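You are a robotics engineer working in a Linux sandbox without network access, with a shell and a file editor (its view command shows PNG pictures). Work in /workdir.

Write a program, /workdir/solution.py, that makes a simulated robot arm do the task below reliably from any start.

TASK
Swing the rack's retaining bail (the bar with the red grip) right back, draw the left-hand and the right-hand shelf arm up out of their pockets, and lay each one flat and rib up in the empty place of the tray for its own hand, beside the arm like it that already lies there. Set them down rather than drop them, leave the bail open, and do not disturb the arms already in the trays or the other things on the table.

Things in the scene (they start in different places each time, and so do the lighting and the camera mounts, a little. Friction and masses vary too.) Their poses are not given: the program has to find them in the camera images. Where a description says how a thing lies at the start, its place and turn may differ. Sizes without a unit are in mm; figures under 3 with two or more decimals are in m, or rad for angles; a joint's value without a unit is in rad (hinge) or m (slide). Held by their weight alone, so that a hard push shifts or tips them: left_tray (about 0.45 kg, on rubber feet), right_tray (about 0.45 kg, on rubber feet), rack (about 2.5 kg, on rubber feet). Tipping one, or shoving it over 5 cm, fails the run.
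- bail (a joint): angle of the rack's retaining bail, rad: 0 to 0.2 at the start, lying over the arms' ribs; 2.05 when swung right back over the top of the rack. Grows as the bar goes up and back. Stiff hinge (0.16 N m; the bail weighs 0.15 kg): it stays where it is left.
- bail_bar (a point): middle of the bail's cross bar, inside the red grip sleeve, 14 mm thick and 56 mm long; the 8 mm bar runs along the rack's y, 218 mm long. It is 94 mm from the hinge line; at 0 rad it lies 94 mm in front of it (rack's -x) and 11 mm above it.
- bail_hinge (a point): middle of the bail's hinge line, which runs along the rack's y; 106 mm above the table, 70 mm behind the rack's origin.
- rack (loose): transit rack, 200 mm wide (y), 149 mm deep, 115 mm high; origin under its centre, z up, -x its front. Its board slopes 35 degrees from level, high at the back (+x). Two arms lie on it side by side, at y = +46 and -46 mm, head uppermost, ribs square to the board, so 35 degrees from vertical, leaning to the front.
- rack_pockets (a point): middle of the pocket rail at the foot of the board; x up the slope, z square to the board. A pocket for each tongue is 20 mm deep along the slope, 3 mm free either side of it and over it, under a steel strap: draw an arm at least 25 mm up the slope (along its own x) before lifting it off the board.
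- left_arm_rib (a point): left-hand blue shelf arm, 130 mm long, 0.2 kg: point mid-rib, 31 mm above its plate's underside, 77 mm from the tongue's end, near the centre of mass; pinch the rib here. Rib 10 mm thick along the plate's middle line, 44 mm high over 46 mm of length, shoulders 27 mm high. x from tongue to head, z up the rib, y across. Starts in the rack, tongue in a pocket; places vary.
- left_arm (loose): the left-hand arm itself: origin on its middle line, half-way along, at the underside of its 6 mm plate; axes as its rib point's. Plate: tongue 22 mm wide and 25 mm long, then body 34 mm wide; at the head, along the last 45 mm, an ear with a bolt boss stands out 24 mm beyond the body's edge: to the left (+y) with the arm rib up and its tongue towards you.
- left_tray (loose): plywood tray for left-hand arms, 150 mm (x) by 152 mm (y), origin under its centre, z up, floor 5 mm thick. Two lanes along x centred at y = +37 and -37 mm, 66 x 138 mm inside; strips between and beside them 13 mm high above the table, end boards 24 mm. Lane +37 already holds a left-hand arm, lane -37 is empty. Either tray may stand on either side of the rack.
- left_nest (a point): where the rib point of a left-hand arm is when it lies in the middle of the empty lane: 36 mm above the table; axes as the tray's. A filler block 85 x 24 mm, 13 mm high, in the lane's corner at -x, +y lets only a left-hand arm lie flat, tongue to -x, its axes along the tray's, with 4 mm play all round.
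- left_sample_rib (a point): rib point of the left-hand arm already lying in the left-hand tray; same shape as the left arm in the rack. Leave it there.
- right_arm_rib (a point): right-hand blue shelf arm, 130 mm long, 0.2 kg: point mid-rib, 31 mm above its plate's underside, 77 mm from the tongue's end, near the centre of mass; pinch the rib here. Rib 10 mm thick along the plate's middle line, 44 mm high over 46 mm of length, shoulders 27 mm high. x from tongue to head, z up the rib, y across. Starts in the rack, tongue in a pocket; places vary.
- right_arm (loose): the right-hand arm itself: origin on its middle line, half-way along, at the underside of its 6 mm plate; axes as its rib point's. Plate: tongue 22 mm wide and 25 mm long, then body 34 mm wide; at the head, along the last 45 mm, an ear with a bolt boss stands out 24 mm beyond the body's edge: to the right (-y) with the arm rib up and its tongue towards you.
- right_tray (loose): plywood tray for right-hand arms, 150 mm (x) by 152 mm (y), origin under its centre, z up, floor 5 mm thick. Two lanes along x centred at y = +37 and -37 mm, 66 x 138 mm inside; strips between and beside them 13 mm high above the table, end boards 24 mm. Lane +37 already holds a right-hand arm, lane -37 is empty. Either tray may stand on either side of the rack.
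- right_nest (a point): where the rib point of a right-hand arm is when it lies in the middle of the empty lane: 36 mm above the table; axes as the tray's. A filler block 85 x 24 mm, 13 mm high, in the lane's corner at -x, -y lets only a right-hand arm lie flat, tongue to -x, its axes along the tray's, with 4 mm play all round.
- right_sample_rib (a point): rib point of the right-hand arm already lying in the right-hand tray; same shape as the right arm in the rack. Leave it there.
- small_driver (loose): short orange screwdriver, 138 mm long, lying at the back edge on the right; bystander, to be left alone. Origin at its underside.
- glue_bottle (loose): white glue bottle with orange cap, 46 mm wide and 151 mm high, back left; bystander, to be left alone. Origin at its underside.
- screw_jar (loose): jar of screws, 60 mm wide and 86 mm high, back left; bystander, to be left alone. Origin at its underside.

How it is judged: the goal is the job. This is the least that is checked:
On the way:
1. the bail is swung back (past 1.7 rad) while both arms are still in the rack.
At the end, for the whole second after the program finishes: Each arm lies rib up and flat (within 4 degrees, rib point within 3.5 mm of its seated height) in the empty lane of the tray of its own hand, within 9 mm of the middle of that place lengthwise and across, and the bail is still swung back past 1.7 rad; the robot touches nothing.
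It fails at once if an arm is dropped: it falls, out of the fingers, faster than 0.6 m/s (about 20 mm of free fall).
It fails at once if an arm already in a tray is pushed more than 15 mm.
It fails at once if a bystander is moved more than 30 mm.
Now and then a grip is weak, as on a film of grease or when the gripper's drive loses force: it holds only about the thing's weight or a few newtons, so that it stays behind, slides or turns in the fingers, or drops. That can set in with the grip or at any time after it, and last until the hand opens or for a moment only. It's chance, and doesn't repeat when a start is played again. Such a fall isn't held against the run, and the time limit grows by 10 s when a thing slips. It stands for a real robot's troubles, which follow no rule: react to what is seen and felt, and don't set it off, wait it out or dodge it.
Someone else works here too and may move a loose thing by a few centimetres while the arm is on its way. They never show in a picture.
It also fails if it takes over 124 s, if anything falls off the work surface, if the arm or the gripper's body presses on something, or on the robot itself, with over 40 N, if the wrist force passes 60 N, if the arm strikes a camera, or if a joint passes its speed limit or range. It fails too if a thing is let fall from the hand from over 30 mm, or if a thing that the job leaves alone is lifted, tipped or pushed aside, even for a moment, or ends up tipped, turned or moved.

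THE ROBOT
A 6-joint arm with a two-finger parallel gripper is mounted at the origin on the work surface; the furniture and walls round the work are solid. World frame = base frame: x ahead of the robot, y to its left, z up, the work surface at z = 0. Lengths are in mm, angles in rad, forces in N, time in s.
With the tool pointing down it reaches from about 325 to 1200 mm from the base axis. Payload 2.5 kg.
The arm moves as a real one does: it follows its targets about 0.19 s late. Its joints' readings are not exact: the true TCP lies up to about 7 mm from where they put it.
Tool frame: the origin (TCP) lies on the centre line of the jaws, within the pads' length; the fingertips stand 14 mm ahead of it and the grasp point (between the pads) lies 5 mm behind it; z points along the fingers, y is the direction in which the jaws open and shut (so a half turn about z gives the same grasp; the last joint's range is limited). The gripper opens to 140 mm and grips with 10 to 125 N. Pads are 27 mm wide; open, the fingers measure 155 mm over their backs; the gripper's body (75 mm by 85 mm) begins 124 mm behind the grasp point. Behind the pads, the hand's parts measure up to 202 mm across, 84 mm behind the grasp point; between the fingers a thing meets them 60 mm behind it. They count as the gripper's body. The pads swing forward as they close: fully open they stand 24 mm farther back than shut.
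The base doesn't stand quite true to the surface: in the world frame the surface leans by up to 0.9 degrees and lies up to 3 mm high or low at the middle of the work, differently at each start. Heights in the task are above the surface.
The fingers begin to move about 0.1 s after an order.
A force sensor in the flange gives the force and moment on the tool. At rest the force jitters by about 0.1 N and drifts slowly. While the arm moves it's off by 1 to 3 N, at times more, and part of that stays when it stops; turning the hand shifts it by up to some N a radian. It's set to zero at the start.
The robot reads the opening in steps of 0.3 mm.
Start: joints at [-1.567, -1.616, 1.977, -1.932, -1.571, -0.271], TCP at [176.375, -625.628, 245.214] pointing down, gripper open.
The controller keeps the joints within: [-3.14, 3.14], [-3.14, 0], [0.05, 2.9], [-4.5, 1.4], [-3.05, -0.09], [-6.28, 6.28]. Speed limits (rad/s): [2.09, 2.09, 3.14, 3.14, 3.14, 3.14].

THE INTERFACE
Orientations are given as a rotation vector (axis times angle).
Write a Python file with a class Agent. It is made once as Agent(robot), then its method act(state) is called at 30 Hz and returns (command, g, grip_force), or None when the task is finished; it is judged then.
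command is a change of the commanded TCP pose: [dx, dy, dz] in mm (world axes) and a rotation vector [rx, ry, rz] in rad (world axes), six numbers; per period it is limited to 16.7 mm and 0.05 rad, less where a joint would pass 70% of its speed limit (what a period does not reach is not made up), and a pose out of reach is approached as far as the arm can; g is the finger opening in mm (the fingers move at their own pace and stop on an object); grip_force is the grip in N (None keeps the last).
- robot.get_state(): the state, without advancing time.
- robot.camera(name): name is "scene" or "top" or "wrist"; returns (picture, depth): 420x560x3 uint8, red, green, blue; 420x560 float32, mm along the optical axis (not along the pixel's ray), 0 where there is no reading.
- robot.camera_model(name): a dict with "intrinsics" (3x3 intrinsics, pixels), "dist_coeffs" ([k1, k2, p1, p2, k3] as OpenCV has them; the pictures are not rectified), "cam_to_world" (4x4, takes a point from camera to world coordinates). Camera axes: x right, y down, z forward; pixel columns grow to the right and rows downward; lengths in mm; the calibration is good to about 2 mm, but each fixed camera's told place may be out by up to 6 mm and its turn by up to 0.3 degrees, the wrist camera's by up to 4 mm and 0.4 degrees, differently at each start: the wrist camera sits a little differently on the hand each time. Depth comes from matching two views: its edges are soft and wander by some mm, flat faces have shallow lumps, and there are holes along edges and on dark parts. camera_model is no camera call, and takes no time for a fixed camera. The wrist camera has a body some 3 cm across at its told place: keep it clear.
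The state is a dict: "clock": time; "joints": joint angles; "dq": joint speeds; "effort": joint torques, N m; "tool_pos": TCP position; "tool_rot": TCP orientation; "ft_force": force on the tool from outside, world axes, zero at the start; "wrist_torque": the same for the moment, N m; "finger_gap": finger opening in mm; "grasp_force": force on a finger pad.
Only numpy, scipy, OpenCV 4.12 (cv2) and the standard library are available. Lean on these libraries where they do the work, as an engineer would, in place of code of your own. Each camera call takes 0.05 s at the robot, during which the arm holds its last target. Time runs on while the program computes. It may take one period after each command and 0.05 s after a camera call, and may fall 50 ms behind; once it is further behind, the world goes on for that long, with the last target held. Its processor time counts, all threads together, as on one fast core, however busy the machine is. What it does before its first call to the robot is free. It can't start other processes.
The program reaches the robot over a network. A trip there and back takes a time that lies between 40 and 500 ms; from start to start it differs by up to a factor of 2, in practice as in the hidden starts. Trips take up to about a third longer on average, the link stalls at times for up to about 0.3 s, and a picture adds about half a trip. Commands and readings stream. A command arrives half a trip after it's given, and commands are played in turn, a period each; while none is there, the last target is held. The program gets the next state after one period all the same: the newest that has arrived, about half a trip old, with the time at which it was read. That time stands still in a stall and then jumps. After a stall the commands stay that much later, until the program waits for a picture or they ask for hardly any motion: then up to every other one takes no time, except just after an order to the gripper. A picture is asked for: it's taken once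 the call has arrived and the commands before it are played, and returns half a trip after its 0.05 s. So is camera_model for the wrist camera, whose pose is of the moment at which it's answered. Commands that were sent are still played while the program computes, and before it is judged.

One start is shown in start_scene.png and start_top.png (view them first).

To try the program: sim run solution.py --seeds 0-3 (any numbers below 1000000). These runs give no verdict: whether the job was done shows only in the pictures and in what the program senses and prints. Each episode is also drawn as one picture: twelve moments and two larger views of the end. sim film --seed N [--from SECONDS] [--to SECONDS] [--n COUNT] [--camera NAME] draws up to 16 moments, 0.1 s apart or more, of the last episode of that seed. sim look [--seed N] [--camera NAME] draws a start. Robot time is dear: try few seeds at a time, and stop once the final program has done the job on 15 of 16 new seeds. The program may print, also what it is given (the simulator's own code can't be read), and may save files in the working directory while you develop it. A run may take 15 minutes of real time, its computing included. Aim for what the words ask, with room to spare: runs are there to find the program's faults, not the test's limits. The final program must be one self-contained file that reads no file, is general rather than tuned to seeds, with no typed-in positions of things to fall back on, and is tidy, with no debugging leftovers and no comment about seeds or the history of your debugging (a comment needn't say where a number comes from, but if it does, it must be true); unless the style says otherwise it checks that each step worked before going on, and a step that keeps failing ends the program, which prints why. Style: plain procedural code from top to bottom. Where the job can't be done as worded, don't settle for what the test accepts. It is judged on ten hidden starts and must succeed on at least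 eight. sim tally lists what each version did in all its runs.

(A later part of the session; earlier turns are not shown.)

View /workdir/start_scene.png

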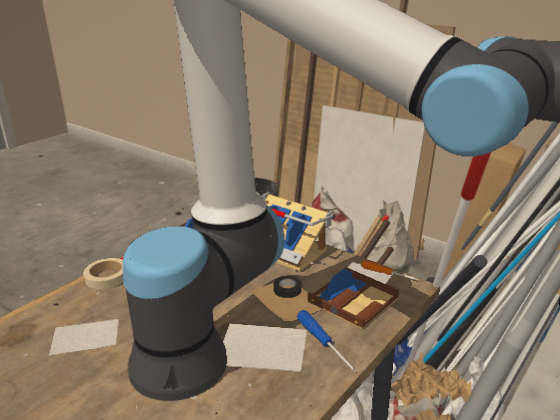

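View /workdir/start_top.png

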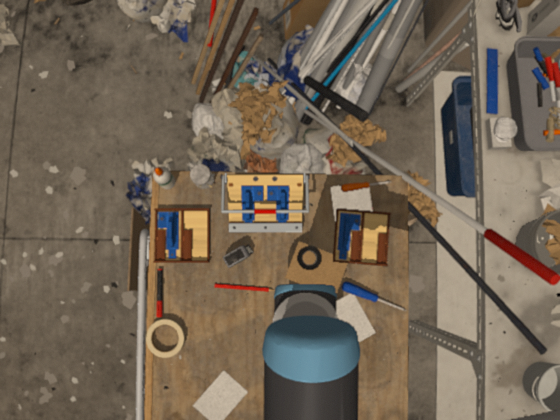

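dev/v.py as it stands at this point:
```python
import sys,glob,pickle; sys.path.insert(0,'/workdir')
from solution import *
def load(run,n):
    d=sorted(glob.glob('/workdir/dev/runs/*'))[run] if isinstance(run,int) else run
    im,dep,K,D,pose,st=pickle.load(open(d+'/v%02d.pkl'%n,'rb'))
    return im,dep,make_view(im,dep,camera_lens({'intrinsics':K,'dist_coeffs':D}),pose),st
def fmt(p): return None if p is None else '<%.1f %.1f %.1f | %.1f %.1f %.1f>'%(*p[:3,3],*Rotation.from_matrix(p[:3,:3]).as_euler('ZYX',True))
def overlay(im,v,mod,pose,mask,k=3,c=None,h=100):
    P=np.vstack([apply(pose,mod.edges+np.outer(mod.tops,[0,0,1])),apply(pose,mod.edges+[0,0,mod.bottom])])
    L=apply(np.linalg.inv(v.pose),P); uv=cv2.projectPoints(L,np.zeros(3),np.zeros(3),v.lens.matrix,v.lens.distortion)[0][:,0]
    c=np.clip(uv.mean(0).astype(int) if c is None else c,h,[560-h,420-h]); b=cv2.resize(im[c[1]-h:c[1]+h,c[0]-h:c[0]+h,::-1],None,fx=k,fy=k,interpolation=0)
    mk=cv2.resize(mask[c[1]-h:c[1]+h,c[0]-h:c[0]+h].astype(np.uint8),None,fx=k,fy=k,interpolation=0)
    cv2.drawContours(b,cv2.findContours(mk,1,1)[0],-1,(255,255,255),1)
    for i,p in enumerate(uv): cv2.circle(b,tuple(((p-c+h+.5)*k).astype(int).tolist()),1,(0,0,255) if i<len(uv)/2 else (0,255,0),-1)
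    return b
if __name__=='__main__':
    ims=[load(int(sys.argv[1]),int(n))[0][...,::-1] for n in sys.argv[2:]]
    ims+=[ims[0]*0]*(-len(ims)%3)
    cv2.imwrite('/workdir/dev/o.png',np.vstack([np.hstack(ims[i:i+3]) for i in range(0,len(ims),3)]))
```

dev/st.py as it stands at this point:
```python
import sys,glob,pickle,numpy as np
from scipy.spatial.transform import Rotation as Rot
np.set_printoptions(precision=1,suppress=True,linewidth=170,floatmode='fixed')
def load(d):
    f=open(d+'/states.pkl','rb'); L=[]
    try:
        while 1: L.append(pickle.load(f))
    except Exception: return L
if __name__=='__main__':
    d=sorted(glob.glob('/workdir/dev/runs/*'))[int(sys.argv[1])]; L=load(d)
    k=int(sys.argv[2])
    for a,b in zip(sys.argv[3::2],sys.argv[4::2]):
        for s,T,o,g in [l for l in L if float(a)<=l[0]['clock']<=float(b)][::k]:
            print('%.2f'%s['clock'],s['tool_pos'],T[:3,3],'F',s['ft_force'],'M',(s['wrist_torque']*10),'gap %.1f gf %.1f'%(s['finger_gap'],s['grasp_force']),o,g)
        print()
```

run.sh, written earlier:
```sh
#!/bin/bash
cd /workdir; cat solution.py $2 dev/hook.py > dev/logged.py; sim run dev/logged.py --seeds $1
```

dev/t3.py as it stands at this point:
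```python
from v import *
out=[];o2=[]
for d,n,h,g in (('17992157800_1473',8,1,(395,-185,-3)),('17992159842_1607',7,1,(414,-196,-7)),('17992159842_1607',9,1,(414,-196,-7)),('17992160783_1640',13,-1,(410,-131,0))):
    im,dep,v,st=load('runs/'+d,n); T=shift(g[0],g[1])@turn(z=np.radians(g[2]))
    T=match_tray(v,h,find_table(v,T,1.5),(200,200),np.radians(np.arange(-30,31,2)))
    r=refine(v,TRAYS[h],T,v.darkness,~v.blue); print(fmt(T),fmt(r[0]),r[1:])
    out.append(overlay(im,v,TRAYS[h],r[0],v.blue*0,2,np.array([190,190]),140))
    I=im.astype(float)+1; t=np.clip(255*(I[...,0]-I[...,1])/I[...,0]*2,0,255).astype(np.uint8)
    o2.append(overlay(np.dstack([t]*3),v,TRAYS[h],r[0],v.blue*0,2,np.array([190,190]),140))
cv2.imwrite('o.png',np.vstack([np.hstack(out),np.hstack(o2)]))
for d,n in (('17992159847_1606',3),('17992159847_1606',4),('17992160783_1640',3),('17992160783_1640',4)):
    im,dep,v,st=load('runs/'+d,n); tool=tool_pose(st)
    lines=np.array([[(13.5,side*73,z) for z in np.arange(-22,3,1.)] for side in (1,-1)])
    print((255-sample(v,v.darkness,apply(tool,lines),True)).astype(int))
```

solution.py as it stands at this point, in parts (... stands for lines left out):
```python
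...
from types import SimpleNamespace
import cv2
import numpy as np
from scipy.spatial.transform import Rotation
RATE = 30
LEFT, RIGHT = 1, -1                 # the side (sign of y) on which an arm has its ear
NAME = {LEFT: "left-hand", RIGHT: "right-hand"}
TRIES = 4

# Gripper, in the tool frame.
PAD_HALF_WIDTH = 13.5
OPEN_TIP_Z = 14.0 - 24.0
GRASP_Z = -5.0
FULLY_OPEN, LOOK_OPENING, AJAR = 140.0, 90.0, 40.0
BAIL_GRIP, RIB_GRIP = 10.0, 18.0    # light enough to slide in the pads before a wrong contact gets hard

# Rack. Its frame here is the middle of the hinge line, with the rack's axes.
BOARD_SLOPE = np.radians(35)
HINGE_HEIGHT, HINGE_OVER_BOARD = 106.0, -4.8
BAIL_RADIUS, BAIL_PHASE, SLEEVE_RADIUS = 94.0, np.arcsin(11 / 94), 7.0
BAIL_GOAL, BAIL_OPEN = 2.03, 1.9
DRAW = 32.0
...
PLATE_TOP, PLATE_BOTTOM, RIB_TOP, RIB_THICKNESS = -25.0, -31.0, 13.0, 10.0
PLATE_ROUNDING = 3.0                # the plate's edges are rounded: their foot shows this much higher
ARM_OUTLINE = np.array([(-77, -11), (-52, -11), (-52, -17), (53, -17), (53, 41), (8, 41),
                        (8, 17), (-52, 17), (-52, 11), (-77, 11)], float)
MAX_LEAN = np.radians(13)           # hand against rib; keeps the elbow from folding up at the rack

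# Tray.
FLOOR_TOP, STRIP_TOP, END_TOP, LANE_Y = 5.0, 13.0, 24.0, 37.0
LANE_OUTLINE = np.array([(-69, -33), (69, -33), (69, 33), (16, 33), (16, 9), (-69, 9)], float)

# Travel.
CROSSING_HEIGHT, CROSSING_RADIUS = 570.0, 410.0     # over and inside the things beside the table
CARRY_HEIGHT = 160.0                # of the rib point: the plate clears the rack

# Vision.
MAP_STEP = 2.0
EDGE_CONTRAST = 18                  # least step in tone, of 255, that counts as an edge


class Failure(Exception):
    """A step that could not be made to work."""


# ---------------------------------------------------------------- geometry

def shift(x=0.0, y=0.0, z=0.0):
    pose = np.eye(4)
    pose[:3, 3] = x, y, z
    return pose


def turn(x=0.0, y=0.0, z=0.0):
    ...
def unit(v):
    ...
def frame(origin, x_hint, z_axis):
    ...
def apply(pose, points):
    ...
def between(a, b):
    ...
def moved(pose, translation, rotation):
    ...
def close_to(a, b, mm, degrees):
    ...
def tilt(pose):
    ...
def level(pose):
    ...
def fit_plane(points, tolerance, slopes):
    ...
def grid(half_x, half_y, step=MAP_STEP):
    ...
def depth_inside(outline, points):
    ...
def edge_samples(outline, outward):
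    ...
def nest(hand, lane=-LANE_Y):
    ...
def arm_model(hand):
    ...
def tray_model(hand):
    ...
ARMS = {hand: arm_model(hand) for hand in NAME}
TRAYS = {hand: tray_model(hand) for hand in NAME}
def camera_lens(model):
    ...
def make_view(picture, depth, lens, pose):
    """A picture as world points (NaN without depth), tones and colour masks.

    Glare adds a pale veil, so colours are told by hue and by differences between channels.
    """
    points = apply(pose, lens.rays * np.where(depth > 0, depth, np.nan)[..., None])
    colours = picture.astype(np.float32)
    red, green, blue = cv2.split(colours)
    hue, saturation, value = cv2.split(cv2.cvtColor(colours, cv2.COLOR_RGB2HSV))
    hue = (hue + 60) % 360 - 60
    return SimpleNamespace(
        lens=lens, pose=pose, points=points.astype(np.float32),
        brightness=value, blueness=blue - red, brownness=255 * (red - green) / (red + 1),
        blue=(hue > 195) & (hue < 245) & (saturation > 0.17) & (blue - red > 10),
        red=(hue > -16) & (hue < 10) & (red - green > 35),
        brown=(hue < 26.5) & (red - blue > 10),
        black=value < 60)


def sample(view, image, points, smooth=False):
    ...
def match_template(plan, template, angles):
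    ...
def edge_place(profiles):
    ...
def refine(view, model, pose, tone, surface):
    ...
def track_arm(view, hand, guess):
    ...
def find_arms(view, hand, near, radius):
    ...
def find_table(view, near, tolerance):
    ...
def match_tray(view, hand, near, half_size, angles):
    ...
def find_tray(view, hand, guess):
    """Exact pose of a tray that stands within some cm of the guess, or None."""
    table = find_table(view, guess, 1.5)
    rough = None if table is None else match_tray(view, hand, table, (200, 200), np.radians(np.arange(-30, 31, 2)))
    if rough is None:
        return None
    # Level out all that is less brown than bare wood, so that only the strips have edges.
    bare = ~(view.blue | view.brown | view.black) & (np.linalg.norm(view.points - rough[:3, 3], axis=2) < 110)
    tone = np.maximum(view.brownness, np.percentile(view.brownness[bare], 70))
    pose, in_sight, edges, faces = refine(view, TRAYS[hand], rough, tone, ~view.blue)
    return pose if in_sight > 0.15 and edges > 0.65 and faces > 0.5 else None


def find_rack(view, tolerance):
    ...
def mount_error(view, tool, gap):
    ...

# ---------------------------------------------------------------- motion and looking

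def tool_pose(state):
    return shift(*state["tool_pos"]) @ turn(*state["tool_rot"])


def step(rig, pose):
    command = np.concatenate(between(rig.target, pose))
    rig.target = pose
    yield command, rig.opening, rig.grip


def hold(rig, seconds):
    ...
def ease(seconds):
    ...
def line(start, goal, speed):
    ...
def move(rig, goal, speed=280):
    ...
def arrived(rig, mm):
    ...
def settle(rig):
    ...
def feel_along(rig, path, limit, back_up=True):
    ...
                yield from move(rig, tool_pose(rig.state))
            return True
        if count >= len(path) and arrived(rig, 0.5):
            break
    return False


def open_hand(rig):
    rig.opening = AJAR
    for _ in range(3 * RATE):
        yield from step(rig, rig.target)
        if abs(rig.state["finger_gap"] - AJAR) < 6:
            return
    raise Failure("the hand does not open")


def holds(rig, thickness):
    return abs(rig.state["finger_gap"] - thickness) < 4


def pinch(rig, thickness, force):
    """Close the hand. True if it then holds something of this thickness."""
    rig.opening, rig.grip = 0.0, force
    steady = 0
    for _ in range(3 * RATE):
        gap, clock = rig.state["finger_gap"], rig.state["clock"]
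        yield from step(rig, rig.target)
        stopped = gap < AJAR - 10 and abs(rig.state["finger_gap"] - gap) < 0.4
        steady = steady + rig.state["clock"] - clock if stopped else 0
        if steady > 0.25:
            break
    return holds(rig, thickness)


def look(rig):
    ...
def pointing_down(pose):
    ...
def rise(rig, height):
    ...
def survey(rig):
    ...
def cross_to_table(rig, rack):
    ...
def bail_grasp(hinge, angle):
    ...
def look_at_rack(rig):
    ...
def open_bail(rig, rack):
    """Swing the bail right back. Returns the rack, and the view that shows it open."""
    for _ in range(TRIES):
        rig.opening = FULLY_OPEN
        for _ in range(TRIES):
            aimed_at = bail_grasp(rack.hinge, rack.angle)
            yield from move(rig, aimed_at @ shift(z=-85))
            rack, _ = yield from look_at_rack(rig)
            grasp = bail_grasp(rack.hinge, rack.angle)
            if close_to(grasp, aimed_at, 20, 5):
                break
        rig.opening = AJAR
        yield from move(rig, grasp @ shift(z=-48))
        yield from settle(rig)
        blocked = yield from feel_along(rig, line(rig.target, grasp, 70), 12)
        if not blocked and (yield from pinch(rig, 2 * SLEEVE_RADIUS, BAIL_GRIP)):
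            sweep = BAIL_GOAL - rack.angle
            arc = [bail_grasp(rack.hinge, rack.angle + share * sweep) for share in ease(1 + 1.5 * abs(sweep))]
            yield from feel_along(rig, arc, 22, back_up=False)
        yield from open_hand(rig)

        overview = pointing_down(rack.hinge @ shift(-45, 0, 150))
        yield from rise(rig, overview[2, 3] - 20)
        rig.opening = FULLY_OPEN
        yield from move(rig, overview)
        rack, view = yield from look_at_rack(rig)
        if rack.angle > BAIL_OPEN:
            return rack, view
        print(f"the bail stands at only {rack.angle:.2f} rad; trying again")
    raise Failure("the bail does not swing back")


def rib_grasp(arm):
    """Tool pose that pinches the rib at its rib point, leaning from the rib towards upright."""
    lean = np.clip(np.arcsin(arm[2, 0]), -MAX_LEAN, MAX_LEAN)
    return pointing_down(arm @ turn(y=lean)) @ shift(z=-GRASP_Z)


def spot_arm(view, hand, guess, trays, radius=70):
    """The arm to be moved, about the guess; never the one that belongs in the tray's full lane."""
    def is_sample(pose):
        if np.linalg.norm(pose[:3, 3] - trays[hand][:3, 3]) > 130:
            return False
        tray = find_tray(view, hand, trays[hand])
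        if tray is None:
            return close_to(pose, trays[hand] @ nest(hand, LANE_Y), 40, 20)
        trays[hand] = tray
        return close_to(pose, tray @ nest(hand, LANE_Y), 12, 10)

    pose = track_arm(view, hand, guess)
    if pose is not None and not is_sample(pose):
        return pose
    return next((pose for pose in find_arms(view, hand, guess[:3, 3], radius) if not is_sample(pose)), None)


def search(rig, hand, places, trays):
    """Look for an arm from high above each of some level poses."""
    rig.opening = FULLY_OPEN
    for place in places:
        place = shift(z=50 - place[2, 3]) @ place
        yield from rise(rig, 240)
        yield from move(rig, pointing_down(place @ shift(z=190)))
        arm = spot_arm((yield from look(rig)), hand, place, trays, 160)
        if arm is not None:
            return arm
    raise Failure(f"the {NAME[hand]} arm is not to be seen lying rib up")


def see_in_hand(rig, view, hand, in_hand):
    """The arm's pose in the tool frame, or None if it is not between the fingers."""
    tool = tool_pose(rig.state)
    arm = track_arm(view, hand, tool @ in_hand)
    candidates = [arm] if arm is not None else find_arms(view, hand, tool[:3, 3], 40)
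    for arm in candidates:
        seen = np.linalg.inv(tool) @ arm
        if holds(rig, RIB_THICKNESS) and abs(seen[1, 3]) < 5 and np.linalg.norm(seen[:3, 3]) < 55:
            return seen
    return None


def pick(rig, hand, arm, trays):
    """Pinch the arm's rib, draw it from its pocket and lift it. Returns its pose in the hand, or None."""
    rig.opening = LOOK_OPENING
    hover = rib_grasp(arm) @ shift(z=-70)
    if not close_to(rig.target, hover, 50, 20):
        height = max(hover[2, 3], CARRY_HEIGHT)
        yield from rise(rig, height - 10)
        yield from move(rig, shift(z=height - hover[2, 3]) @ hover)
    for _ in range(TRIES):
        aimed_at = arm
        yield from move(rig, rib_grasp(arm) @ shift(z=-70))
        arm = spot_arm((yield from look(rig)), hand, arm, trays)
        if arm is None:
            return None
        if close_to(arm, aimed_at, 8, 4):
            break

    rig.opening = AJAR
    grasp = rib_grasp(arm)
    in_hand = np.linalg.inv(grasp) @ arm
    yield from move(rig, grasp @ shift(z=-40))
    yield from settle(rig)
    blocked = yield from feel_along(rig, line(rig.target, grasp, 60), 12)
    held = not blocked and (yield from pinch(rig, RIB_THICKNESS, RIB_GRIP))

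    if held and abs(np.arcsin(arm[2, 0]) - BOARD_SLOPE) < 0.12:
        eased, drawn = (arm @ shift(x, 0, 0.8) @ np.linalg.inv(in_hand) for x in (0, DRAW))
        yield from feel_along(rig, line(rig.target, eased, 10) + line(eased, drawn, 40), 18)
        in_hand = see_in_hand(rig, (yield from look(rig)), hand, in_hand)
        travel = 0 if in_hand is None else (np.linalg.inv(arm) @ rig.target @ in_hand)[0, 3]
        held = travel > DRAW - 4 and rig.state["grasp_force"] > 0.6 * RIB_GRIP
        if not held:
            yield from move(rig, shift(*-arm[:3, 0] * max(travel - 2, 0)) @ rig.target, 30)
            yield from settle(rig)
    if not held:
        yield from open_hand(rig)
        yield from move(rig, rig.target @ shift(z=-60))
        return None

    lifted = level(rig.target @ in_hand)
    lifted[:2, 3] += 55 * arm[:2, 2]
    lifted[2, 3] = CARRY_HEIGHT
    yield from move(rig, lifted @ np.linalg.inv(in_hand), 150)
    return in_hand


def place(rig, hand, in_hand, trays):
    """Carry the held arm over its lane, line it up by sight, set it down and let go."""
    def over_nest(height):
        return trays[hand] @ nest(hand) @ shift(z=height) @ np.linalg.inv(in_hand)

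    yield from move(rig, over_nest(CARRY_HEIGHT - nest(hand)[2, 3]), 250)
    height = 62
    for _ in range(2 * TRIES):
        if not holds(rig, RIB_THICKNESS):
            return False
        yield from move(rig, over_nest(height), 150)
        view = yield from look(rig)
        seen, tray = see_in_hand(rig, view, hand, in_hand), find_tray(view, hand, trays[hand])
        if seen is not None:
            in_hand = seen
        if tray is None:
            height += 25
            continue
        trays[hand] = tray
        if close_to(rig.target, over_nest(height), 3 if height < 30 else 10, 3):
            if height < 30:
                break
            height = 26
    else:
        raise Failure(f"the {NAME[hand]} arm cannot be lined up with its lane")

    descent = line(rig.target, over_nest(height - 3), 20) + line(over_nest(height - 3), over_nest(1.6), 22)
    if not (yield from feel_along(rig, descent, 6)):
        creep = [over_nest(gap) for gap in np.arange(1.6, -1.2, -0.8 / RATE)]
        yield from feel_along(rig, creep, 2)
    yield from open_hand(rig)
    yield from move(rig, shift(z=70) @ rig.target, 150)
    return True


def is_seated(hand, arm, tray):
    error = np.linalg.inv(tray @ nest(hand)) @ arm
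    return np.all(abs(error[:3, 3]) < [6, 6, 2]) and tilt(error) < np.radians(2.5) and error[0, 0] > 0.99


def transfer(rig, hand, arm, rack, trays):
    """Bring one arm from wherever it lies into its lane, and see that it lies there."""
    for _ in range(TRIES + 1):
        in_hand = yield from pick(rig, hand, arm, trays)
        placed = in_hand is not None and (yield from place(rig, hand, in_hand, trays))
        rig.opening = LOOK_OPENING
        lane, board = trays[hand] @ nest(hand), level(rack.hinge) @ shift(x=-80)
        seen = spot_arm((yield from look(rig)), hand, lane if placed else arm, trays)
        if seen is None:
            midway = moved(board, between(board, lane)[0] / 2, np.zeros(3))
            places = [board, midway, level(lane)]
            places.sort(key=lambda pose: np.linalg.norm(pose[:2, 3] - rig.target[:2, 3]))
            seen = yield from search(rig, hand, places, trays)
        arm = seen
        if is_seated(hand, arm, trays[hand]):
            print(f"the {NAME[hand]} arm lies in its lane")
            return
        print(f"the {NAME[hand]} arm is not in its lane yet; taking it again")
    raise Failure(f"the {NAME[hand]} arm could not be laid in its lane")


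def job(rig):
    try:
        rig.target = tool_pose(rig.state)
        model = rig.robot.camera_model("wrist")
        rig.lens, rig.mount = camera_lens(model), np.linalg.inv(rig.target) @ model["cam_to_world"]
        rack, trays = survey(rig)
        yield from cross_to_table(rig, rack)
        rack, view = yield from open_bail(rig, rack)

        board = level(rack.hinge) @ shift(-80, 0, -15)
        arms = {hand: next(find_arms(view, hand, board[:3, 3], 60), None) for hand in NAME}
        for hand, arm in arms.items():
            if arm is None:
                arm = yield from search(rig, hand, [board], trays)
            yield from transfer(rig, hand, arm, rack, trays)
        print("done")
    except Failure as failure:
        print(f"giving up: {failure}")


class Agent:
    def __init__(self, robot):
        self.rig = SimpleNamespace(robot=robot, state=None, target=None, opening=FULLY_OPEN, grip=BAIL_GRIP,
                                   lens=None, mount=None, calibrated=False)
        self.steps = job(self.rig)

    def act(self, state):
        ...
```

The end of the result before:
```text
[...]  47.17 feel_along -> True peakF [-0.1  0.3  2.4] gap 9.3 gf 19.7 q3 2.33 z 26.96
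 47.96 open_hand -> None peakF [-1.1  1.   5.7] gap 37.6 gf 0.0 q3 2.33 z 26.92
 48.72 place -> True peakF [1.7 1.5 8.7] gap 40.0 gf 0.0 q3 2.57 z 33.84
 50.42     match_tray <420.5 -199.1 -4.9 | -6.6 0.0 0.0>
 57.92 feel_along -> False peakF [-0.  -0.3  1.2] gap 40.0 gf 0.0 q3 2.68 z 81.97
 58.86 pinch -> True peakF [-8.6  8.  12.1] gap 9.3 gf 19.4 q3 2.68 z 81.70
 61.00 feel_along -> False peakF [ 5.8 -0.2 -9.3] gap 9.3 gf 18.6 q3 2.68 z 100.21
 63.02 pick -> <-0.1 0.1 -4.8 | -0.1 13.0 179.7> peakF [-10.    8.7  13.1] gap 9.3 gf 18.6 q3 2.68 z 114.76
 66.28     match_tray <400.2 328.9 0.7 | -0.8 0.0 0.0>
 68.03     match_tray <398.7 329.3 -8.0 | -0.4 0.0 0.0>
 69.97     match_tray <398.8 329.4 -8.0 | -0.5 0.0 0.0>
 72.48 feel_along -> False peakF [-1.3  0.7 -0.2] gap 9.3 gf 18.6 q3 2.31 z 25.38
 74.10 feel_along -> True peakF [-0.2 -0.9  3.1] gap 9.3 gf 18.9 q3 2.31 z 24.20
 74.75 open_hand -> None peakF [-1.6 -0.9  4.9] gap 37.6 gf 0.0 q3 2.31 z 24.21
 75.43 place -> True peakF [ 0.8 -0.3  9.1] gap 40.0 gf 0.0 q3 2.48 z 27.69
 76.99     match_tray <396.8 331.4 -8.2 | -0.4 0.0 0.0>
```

```bash
cd /workdir; python3 - <<'E'
s=open('solution.py').read()
def rep(a,b):
    global s
    assert s.count(a)==1,a
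    s=s.replace(a,b)
def span(a,b,new):
    global s
    i=s.index(a); j=s.index(b,i); s=s[:i]+new+s[j:]
rep("255 * (red - green) / (red + 1)","400 * (red - green) / (red + 1)")
rep("view.brownness[bare], 70","view.brownness[bare], 60")
rep("edges > 0.65 and faces > 0.5","edges > 0.6 and faces > 0.5")
rep("EDGE_CONTRAST = 18                  # least step in tone, of 255, that counts as an edge","EDGE_CONTRAST = 18                  # least step in tone that counts as an edge")
rep('''    """A step that could not be made to work."""
''','''    """A step that could not be made to work."""


class Dropped(Exception):
    """The arm being carried has left the fingers."""
''')
rep("""def step(rig, pose):
""","""def holds(rig, thickness):
    return abs(rig.state["finger_gap"] - thickness) < 4


def step(rig, pose):
    if rig.carrying and not holds(rig, RIB_THICKNESS):
        rig.carrying = False
        raise Dropped
""")
rep("""def holds(rig, thickness):
    return abs(rig.state["finger_gap"] - thickness) < 4


def pinch""","def pinch")
rep("""def open_hand(rig):
    rig.opening = AJAR
""","""def open_hand(rig):
    rig.opening, rig.carrying = AJAR, False
""")
rep("0.6 * RIB_GRIP","0.85 * RIB_GRIP")
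rep("""    lifted = level(""","""    rig.carrying = True
    lifted = level(""")
rep("CARRY_HEIGHT = 160.0                # of the rib point: the plate clears the rack\n","""CARRY_HEIGHT = 160.0                # of the rib point: the plate clears the rack
HIGH_HOVER, LOW_HOVER = 62.0, 24.0  # above its seat: the plate clears the sample's rib, the end boards
SEARCH_HEIGHT = 240.0
""")
span("    height = 62\n","    descent =",'''    height = HIGH_HOVER
    for _ in range(TRIES + 2):
        yield from move(rig, over_nest(height), 150)
        view = yield from look(rig)
        seen, tray = see_in_hand(rig, view, hand, in_hand), find_tray(view, hand, trays[hand])
        if seen is None or tray is None:
            height += 20
            continue
        in_hand, trays[hand] = seen, tray
        if not close_to(rig.target, over_nest(height), 4, 3):
            yield from move(rig, over_nest(height), 150)
        elif height == LOW_HOVER:
            break
        height = LOW_HOVER
    else:
        raise Failure(f"the {NAME[hand]} arm cannot be lined up with its lane")

''')
rep("""    descent = line(rig.target, over_nest(height - 3), 20) + line(over_nest(height - 3), over_nest(1.6), 22)
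""","""    aligned = over_nest(LOW_HOVER - 2)
    descent = line(rig.target, aligned, 20) + line(aligned, over_nest(1.6), 22)
""")
rep("""shift(z=70) @ rig.target, 150)
    return True
""","""shift(z=70) @ rig.target, 150)
""")
span("def search(","def see_in_hand",'''def search(rig, hand, places, trays):
    """Look for an arm from high above each of some poses in turn."""
    yield from rise(rig, SEARCH_HEIGHT)
    rig.opening = FULLY_OPEN
    for place in places:
        place = shift(z=50 - place[2, 3]) @ level(place)
        yield from move(rig, pointing_down(place @ shift(z=SEARCH_HEIGHT - 50)))
        arm = spot_arm((yield from look(rig)), hand, place, trays, 160)
        if arm is not None:
            return arm
    raise Failure(f"the {NAME[hand]} arm is not to be seen lying rib up")


''')
span("def transfer(","def job(",'''def transfer(rig, hand, arm, board, trays):
    """Bring one arm from wherever it lies into its lane, and see that it lies there."""
    for _ in range(TRIES + 1):
        try:
            in_hand = yield from pick(rig, hand, arm, trays)
            if in_hand is not None:
                yield from place(rig, hand, in_hand, trays)
                arm = trays[hand] @ nest(hand)
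            rig.opening = LOOK_OPENING
            seen = spot_arm((yield from look(rig)), hand, arm, trays)
        except Dropped:
            print(f"the {NAME[hand]} arm slipped out of the fingers")
            arm, seen = frame(rig.state["tool_pos"], board[:3, 0], board[:3, 2]), None
        if seen is None:
            seen = yield from search(rig, hand, [arm, trays[hand], board], trays)
        arm = seen
        if is_seated(hand, arm, trays[hand]):
            print(f"the {NAME[hand]} arm lies in its lane")
            return
        print(f"the {NAME[hand]} arm is not in its lane yet; taking it again")
    raise Failure(f"the {NAME[hand]} arm could not be laid in its lane")


''')
rep("transfer(rig, hand, arm, rack, trays)","transfer(rig, hand, arm, board, trays)")
rep("calibrated=False)","calibrated=False, carrying=False)")
open('solution.py','w').write(s)
E
cat > dev/inject.py <<'E'


# ======== fault injection: let go of the first arm at a given time after the lift starts
import os as _o
_step=step; _C=[0,False]
def _delay():
    ds=open('/workdir/dev/delays.txt').read().split()
    for i,d in enumerate(ds):
        try: _o.mkdir('/workdir/dev/lock_%d'%i); print('drop after',d); return float(d)
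        except FileExistsError: pass
_T=_delay()
def step(rig,pose):
    for c,g,f in _step(rig,pose):
        if rig.carrying and not _C[1]: _C[0]+=1
        if not _C[1] and _C[0]>_T*30:
            _C.append(0); g=12.5
            if len(_C)>2+9: _C[1]=True
        yield c,g,f
_tr=transfer
def transfer(*a):
    yield from _tr(*a)
    raise Failure('test over')
E
rm -rf dev/lock_*; echo 0.7 1.9 2.5 4.2 > dev/delays.txt; dev/run.sh 13-16 dev/inject.py
```

```text
seed 13: stopped at 49.65 s: the force at the wrist passed 60 N (49.65 s, 0.94 s of it while the program computed)
  peaks (forces smoothed over 0.04 s; joint_speed as a share of its limit): {'wrist_N': 68.92, 'joint_speed': 0.36}
  printed:
    drop after 0.7
    /workdir/dev/runs/17992166045_2027
    the left-hand arm slipped out of the fingers
    the left-hand arm is not in its lane yet; taking it again
seed 14: stopped at 42.39 s: the force at the wrist passed 60 N (42.39 s, 1.52 s of it while the program computed)
  peaks (forces smoothed over 0.04 s; joint_speed as a share of its limit): {'wrist_N': 63.92, 'joint_speed': 0.46}
  printed:
    drop after 1.9
    /workdir/dev/runs/17992166047_2025
    the left-hand arm slipped out of the fingers
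    the left-hand arm is not in its lane yet; taking it again
seed 15: ran (51.53 s, 3.99 s of it while the program computed)
  peaks (forces smoothed over 0.04 s; joint_speed as a share of its limit): {'wrist_N': 8.93, 'joint_speed': 0.38}
  printed:
    drop after 2.5
    /workdir/dev/runs/17992166047_2026
    the left-hand arm slipped out of the fingers
    giving up: the left-hand arm is not to be seen lying rib up
seed 16: stopped at 36.40 s: the force at the wrist passed 60 N (36.4 s, 1.09 s of it while the program computed)
  peaks (forces smoothed over 0.04 s; joint_speed as a share of its limit): {'wrist_N': 62.1, 'joint_speed': 0.37}
  printed:
    drop after 4.2
    /workdir/dev/runs/17992166053_2028
seed 13 drawn, picture: /workdir/pics/film_18_13.png
seed 14 drawn, picture: /workdir/pics/film_18_14.png
seed 15 drawn, picture: /workdir/pics/film_18_15.png
seed 16 drawn, picture: /workdir/pics/film_18_16.png
4 run
```

```bash
cd /workdir/dev/runs; for d in 17992166045_2027 17992166047_2025 17992166047_2026 17992166053_2028; do echo == $d; sed -n '/ pick ->/,$p;/see_in_hand/,$p' $d/log.txt | uniq| awk '!/refine/ || $(NF-1)>0.6' | grep -v match_tray | head -40; done; cd ..; python3 - <<'E'
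from v import *
ims=[]
for d,ks in (('17992166045_2027',(7,8,9)),('17992166047_2025',(7,8,9)),('17992166047_2026',(7,8,9))):
    for k in ks:
        try: ims.append(load('runs/'+d,k)[0][...,::-1])
        except Exception: ims.append(ims[0]*0)
cv2.imwrite('o.png',np.vstack([np.hstack(ims[i:i+3]) for i in (0,3,6)]))
E
python3 st.py -1 2 34.4 37
```

View /workdir/dev/o.png

```text
== 17992166045_2027
 36.57     see_in_hand <-0.6 0.3 -5.0 | 0.4 12.8 -179.8>
 37.53 pick -> <-0.6 0.3 -5.0 | 0.4 12.8 -179.8> peakF [-4.3  0.2  4.5] gap 9.3 gf 19.2 q3 2.71 z 109.70
 42.09 VIEW 7 <455.7 29.6 240.0 | 0.5 -0.0 180.0> dq 0.0015
 42.09     refine <341.9 7.7 28.4 | -78.1 0.4 -0.7> 0.72 1.00 0.95
 42.09 search -> <341.9 7.7 28.4 | -78.1 0.4 -0.7> peakF [-0.4  3.6 -2.4] gap 139.9 gf 0.0 q3 2.26 z 240.01
 42.09 is_seated False <-55.7 -274.0 -18.9 | -72.7 -0.0 -0.4>
 46.76 VIEW 8 <342.7 7.8 93.4 | -78.1 -0.0 179.3> dq 0.0021
 46.76     refine <340.5 7.3 29.0 | -77.9 0.4 -1.1> 0.93 1.00 0.97
== 17992166047_2025
 31.02     see_in_hand <-1.1 -0.5 -4.4 | 0.3 13.4 179.7>
 31.92 pick -> <-1.1 -0.5 -4.4 | 0.3 13.4 179.7> peakF [-8.6 -3.  10.4] gap 9.3 gf 18.1 q3 2.71 z 118.06
 36.36 VIEW 7 <420.5 -212.3 240.0 | -1.4 0.0 180.0> dq 0.0016
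 36.36     refine <419.2 -174.3 35.1 | -3.6 -0.3 0.2> 1.00 1.00 0.91
 36.36     refine <407.4 -195.8 -0.9 | -4.0 -0.3 0.3> 0.99 0.91 0.95
 36.36     refine <423.6 -77.4 37.5 | -46.5 -4.7 -12.6> 0.81 1.00 0.93
 36.36     refine <407.4 -195.8 -0.9 | -4.0 -0.3 0.3> 0.99 0.91 0.95
 36.36 search -> <423.6 -77.4 37.5 | -46.5 -4.7 -12.6> peakF [-0.2  3.9  0.9] gap 139.9 gf 0.0 q3 2.26 z 240.00
 36.36 is_seated False <-3.9 168.4 1.8 | -42.4 -4.7 -13.0>
 39.98 VIEW 8 <433.9 -67.7 101.0 | -47.5 -0.1 167.4> dq 0.0016
 39.98     refine <421.8 -78.7 36.6 | -46.4 -5.0 -12.7> 0.91 1.00 0.96
 39.98     refine <405.7 -196.9 -1.2 | -4.0 -0.2 -0.0> 0.78 0.92 0.98
== 17992166047_2026
 34.98     see_in_hand <-2.6 -0.1 -4.4 | 0.4 12.7 -179.9>
 35.89 pick -> <-2.6 -0.1 -4.4 | 0.4 12.7 -179.9> peakF [-4.8  0.3  4.6] gap 9.3 gf 18.3 q3 2.74 z 107.43
 41.45 VIEW 7 <398.8 -249.7 240.0 | -5.7 0.0 180.0> dq 0.0011
 41.45     refine <399.3 -183.2 26.6 | -3.6 0.2 1.1> 0.82 1.00 0.93
 41.45     refine <384.1 -204.8 -9.8 | -3.2 0.4 1.1> 0.96 0.89 0.95
 41.45     refine <399.3 -183.2 26.6 | -3.6 0.2 1.1> 0.82 1.00 0.93
 41.45     refine <384.1 -204.8 -9.8 | -3.2 0.4 1.2> 0.96 0.89 0.95
 41.45     refine <399.3 -183.2 26.6 | -3.6 0.2 1.1> 0.82 1.00 0.93
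 41.45     refine <384.1 -204.8 -9.8 | -3.2 0.4 1.2> 0.96 0.89 0.95
 44.88 VIEW 8 <386.6 -199.0 240.0 | -0.5 -0.0 -180.0> dq 0.0012
 44.88     refine <398.8 -183.5 26.1 | -3.6 0.5 1.3> 0.98 1.00 0.95
 44.88     refine <383.6 -205.1 -10.2 | -3.1 0.5 1.1> 0.97 0.96 0.95
 44.88     refine <398.8 -183.5 26.1 | -3.6 0.5 1.3> 0.98 1.00 0.95
 44.88     refine <383.6 -205.1 -10.2 | -3.1 0.5 1.2> 0.97 0.97 0.95
 44.88     refine <398.8 -183.5 26.1 | -3.6 0.5 1.3> 0.98 1.00 0.95
 44.88     refine <383.6 -205.1 -10.2 | -3.1 0.5 1.2> 0.97 0.97 0.94
 49.51 VIEW 9 <445.9 93.6 240.0 | -5.7 0.0 180.0> dq 0.0007
== 17992166053_2028
 30.54     see_in_hand <-0.2 0.4 -5.1 | 0.5 12.7 -179.8>
 31.47 pick -> <-0.2 0.4 -5.1 | 0.5 12.7 -179.8> peakF [-1.5  1.2  3.7] gap 9.3 gf 20.1 q3 2.71 z 125.30
 35.16 VIEW 7 <411.4 272.8 96.2 | 4.2 13.0 178.9> dq 0.0009
 35.16     refine <412.4 272.8 101.3 | 4.1 0.2 -1.0> 0.44 1.00 0.98
 35.16     see_in_hand <-0.2 0.1 -5.2 | 0.3 12.8 -179.9>
 35.16     refine <400.9 321.4 -0.9 | 4.5 0.7 -0.7> 0.55 0.95 0.96
34.40 [411.3 272.8  99.0] [411.5 272.8  96.3] F [ 2.3  3.0 -2.2] M [ 1.7 -7.5 -0.0] gap 9.3 gf 20.1 0.0 18.0
34.45 [411.3 272.8  97.8] [411.5 272.8  96.3] F [ 2.9  1.9 -1.9] M [ 1.7 -7.5  0.1] gap 9.3 gf 20.1 0.0 18.0
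34.52 [411.3 272.8  97.0] [411.9 272.9  96.1] F [ 2.5  2.3 -2.5] M [ 1.8 -7.4  0.1] gap 9.3 gf 20.1 0.0 18.0
35.35 [411.4 272.8  96.2] [414.1 273.8  94.4] F [ 2.1  2.1 -2.2] M [ 1.7 -7.4  0.0] gap 9.3 gf 20.1 0.0 18.0
35.41 [411.4 272.8  96.2] [416.4 274.6  92.7] F [ 1.9  1.9 -2.2] M [ 1.7 -7.4  0.0] gap 9.3 gf 20.1 0.0 18.0
35.48 [411.4 272.8  96.2] [416.7 274.8  92.0] F [ 2.3  2.1 -2.3] M [ 1.7 -7.3  0.0] gap 9.3 gf 20.1 0.0 18.0
35.61 [411.4 272.8  96.2] [416.7 274.7  88.3] F [ 1.9  2.3 -2.0] M [ 1.7 -7.3  0.0] gap 9.3 gf 20.1 0.0 18.0
35.63 [411.4 272.8  96.2] [416.6 274.6  81.7] F [ 1.8  2.1 -2.3] M [ 1.7 -7.4 -0.0] gap 9.3 gf 20.1 0.0 18.0
35.70 [411.4 272.8  96.2] [416.5 274.5  73.5] F [ 2.4  2.1 -2.1] M [ 1.8 -7.3 -0.0] gap 9.3 gf 20.1 0.0 18.0
35.81 [411.9 273.0  95.9] [416.4 274.4  65.2] F [ 2.0  2.1 -1.5] M [ 1.5 -6.5  0.0] gap 9.3 gf 20.1 0.0 18.0
35.88 [413.1 273.4  95.0] [416.4 274.3  58.6] F [ 2.4  1.9 -1.8] M [ 1.6 -7.2  0.1] gap 9.3 gf 20.1 0.0 18.0
35.92 [414.0 273.8  94.3] [416.3 274.3  55.0] F [ 2.3  2.5 -2.2] M [ 1.8 -7.6 -0.0] gap 9.3 gf 20.1 0.0 18.0
35.98 [415.3 274.2  93.2] [416.3 274.3  54.5] F [2.6 2.3 0.8] M [ 1.5 -6.3  0.0] gap 12.2 gf 0.0 0.0 18.0
36.05 [416.1 274.5  91.2] [416.3 274.3  54.5] F [2.2 2.6 0.5] M [ 1.4 -6.1  0.0] gap 12.5 gf 0.0 0.0 18.0
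36.12 [416.6 274.6  87.3] [416.3 274.3  54.5] F [ 2.2  2.3 -0.5] M [ 1.8 -6.2 -0.1] gap 12.5 gf 0.0 0.0 18.0
36.21 [416.7 274.6  79.0] [416.3 274.3  54.5] F [1.2 2.0 0.2] M [ 1.5 -6.0 -0.0] gap 12.5 gf 0.0 0.0 18.0
```

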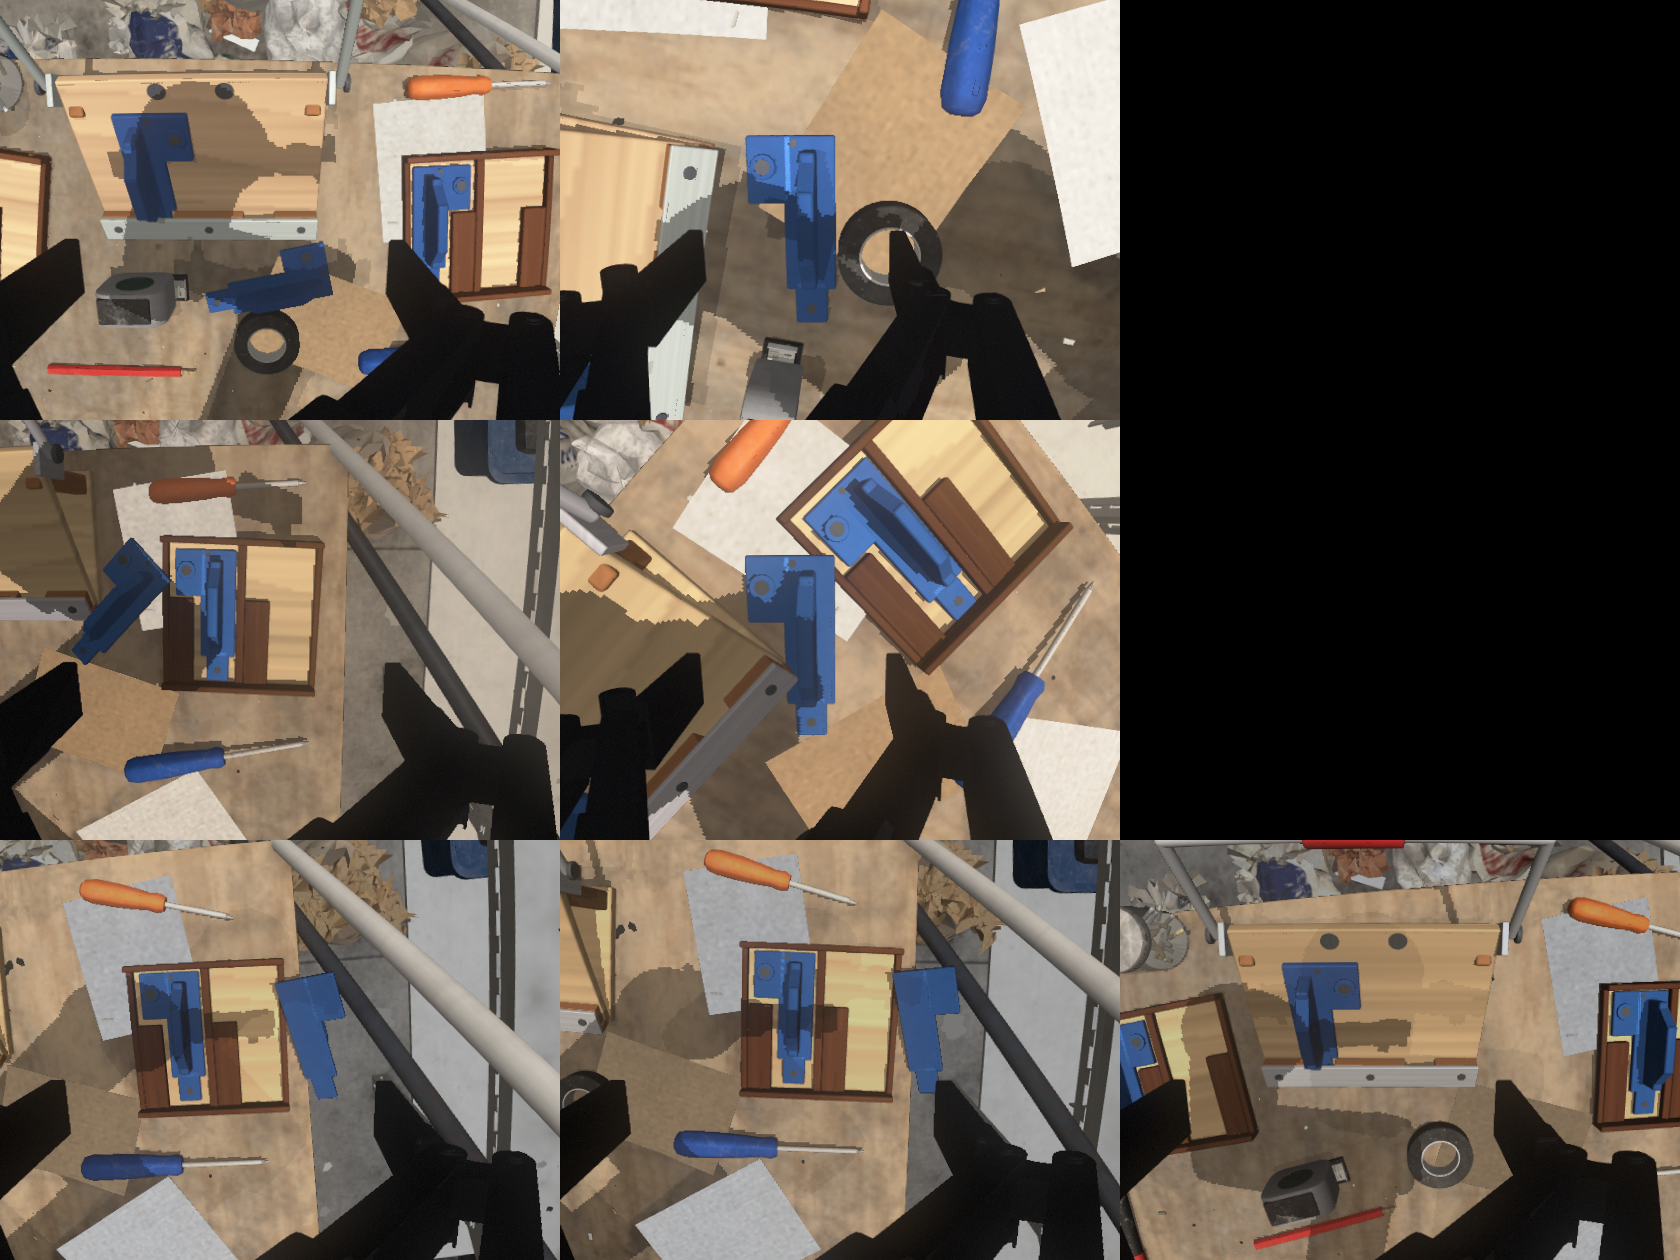

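```bash
cd /workdir; python3 - <<'E'
s=open('solution.py').read()
def rep(a,b):
    global s
    assert s.count(a)==1,a
    s=s.replace(a,b)
def span(a,b,new):
    global s
    i=s.index(a); j=s.index(b,i); s=s[:i]+new+s[j:]
rep("FULLY_OPEN, LOOK_OPENING, AJAR = 140.0, 90.0, 40.0","FULLY_OPEN, LOOK_OPENING = 140.0, 90.0\nBAIL_OPENING, RIB_OPENING = 34.0, 21.0")
span("def open_hand","def pinch",'''def open_hand(rig, opening):
    rig.opening, rig.carrying = opening, False
    for _ in range(3 * RATE):
        yield from step(rig, rig.target)
        if abs(rig.state["finger_gap"] - opening) < 3:
            return
    raise Failure("the hand does not open")


''')
rep("""    rig.opening, rig.grip = 0.0, force
""","""    opening, rig.opening, rig.grip = rig.opening, 0.0, force
""")
rep("gap < AJAR - 10","gap < opening - 3")
rep("""        rig.opening = AJAR
        yield from move(rig, grasp @ shift(z=-48))""","""        rig.opening = BAIL_OPENING
        yield from move(rig, grasp @ shift(z=-48))""")
rep("""        yield from open_hand(rig)

        overview""","""        yield from open_hand(rig, BAIL_OPENING)

        overview""")
s=s.replace("open_hand(rig)\n","open_hand(rig, RIB_OPENING)\n")
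rep("def spot_arm(",'''def clear_grasp(view, arm, tool):
    """The pinch on the rib, as near its rib point as may be, with the least in the way of the fingers."""
    points = view.points[~view.blue & (np.linalg.norm(view.points - arm[:3, 3], axis=2) < 150)]
    points = points[apply(np.linalg.inv(tool), points)[:, 2] > SHUT_TIP_Z + 8]     # not the hand itself
    options = []
    for up in (0, 6, 12):
        for along in (0, 9, -9, 17, -17):
            grasp = rib_grasp(arm @ shift(along, 0, up))
            x, y, z = apply(np.linalg.inv(grasp), points).T
            behind_tips = SHUT_TIP_Z - z
            half_width = RIB_OPENING / 2 + np.where(behind_tips < 60, 10 + 0.1 * behind_tips, 38)
            in_the_way = np.sum((behind_tips > -1) & (abs(x) < PAD_HALF_WIDTH + 3) & (abs(y) < half_width))
            options.append((max(in_the_way, 10), grasp))
    return min(options, key=lambda option: option[0])[1]


def spot_arm(''')
rep("OPEN_TIP_Z = 14.0 - 24.0","SHUT_TIP_Z, OPEN_TIP_Z = 14.0, 14.0 - 24.0")
rep("""        arm = spot_arm((yield from look(rig)), hand, arm, trays)
        if arm is None:
            return None""","""        view = yield from look(rig)
        arm = spot_arm(view, hand, arm, trays)
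        if arm is None:
            return None""")
rep("""    rig.opening = AJAR
    grasp = rib_grasp(arm)
""","""    rig.opening = RIB_OPENING
    grasp = clear_grasp(view, arm, rig.target)
""")
rep('''def place(rig, hand, in_hand, trays):
    """Carry the held arm over its lane, line it up by sight, set it down and let go."""''','''def carry(rig, goal, board):
    """Travel level as long as the rack is below, then sink to the goal: a slip should not fall far."""
    def sideways(pose):
        return (pose[:3, 3] - board[:3, 3]) @ board[:3, 1]

    side, sink = np.sign(sideways(goal)), rig.target[2, 3] - goal[2, 3]
    clear, end = max(side * sideways(rig.target), CLEAR_OF_RACK), abs(sideways(goal))
    for pose in line(rig.target, shift(z=sink) @ goal, 250):
        share = np.clip((side * sideways(pose) - clear) / max(end - clear, 60), 0, 1)
        yield from step(rig, shift(z=-sink * np.sin(share * np.pi / 2) ** 2) @ pose)


def place(rig, hand, in_hand, board, trays):
    """Carry the held arm over its lane, line it up by sight, set it down and let go."""''')
rep("    yield from move(rig, over_nest(CARRY_HEIGHT - nest(hand)[2, 3]), 250)\n","    yield from carry(rig, over_nest(HIGH_HOVER), board)\n")
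rep("place(rig, hand, in_hand, trays)","place(rig, hand, in_hand, board, trays)")
rep("SEARCH_HEIGHT = 240.0\n","CLEAR_OF_RACK = 160.0               # sideways from its middle, of the rib point\nSEARCH_HEIGHT = 240.0\n")
rep("HIGH_HOVER, LOW_HOVER = 62.0, 24.0","HIGH_HOVER, LOW_HOVER = 56.0, 24.0")
open('solution.py','w').write(s)
E
cat > dev/t4.py <<'E'
from v import *
for d,n,g in (('17992166045_2027',8,(340.5,7.3,29,-77.9,.4,-1.1)),('17992166047_2025',8,(421.8,-78.7,36.6,-46.4,-5,-12.7)),('17992159847_1606',11,(464.3,129,89.7,-8.1,-34.1,1.1))):
    im,dep,v,st=load('runs/'+d,n); T=shift(*g[:3]); T[:3,:3]=Rotation.from_euler('ZYX',g[3:],True).as_matrix()
    print(fmt(np.linalg.inv(rib_grasp(T))@clear_grasp(v,T,tool_pose(st))))
E
cd dev; python3 t4.py; cd ..; sed -i 's/g=12.5/g=11.0/; s/>2+9/>2+6/' dev/inject.py; rm -rf dev/lock_*; echo 0.7 1.8 2.5 3.2 > dev/delays.txt; dev/run.sh 13-16 dev/inject.py
```

```text
<-0.0 0.0 -0.0 | -0.0 0.0 -0.0>
<9.0 0.0 -0.8 | 0.0 0.0 -0.0>
<0.0 0.0 0.0 | 0.0 0.0 -0.0>
seed 13: ran (51.0 s, 3.26 s of it while the program computed)
  peaks (forces smoothed over 0.04 s; joint_speed as a share of its limit): {'wrist_N': 10.63, 'joint_speed': 0.36}
  printed:
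    drop after 1.8
    /workdir/dev/runs/17992168281_2186
    the left-hand arm slipped out of the fingers
    giving up: the left-hand arm is not to be seen lying rib up
seed 14: stopped at 36.08 s: the force at the wrist passed 60 N (36.08 s, 1.11 s of it while the program computed)
  peaks (forces smoothed over 0.04 s; joint_speed as a share of its limit): {'wrist_N': 62.63, 'joint_speed': 0.33}
  printed:
    drop after 3.2
    /workdir/dev/runs/17992168281_2185
    the left-hand arm slipped out of the fingers
seed 15: ran (66.23 s, 1.59 s of it while the program computed)
  peaks (forces smoothed over 0.04 s; joint_speed as a share of its limit): {'wrist_N': 9.38, 'joint_speed': 0.39}
  printed:
    drop after 0.7
    /workdir/dev/runs/17992168281_2189
    the left-hand arm slipped out of the fingers
    the left-hand arm is not in its lane yet; taking it again
    the left-hand arm lies in its lane
    giving up: test over
seed 16: ran (49.33 s, 1.59 s of it while the program computed)
  peaks (forces smoothed over 0.04 s; joint_speed as a share of its limit): {'wrist_N': 8.93, 'joint_speed': 0.37}
  printed:
    drop after 2.5
    /workdir/dev/runs/17992168281_2191
    the left-hand arm is not in its lane yet; taking it again
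    the left-hand arm slipped out of the fingers
    the left-hand arm lies in its lane
    giving up: test over
seed 13 drawn, picture: /workdir/pics/film_22_13.png
seed 14 drawn, picture: /workdir/pics/film_22_14.png
seed 15 drawn, picture: /workdir/pics/film_22_15.png
seed 16 drawn, picture: /workdir/pics/film_22_16.png
4 run
```

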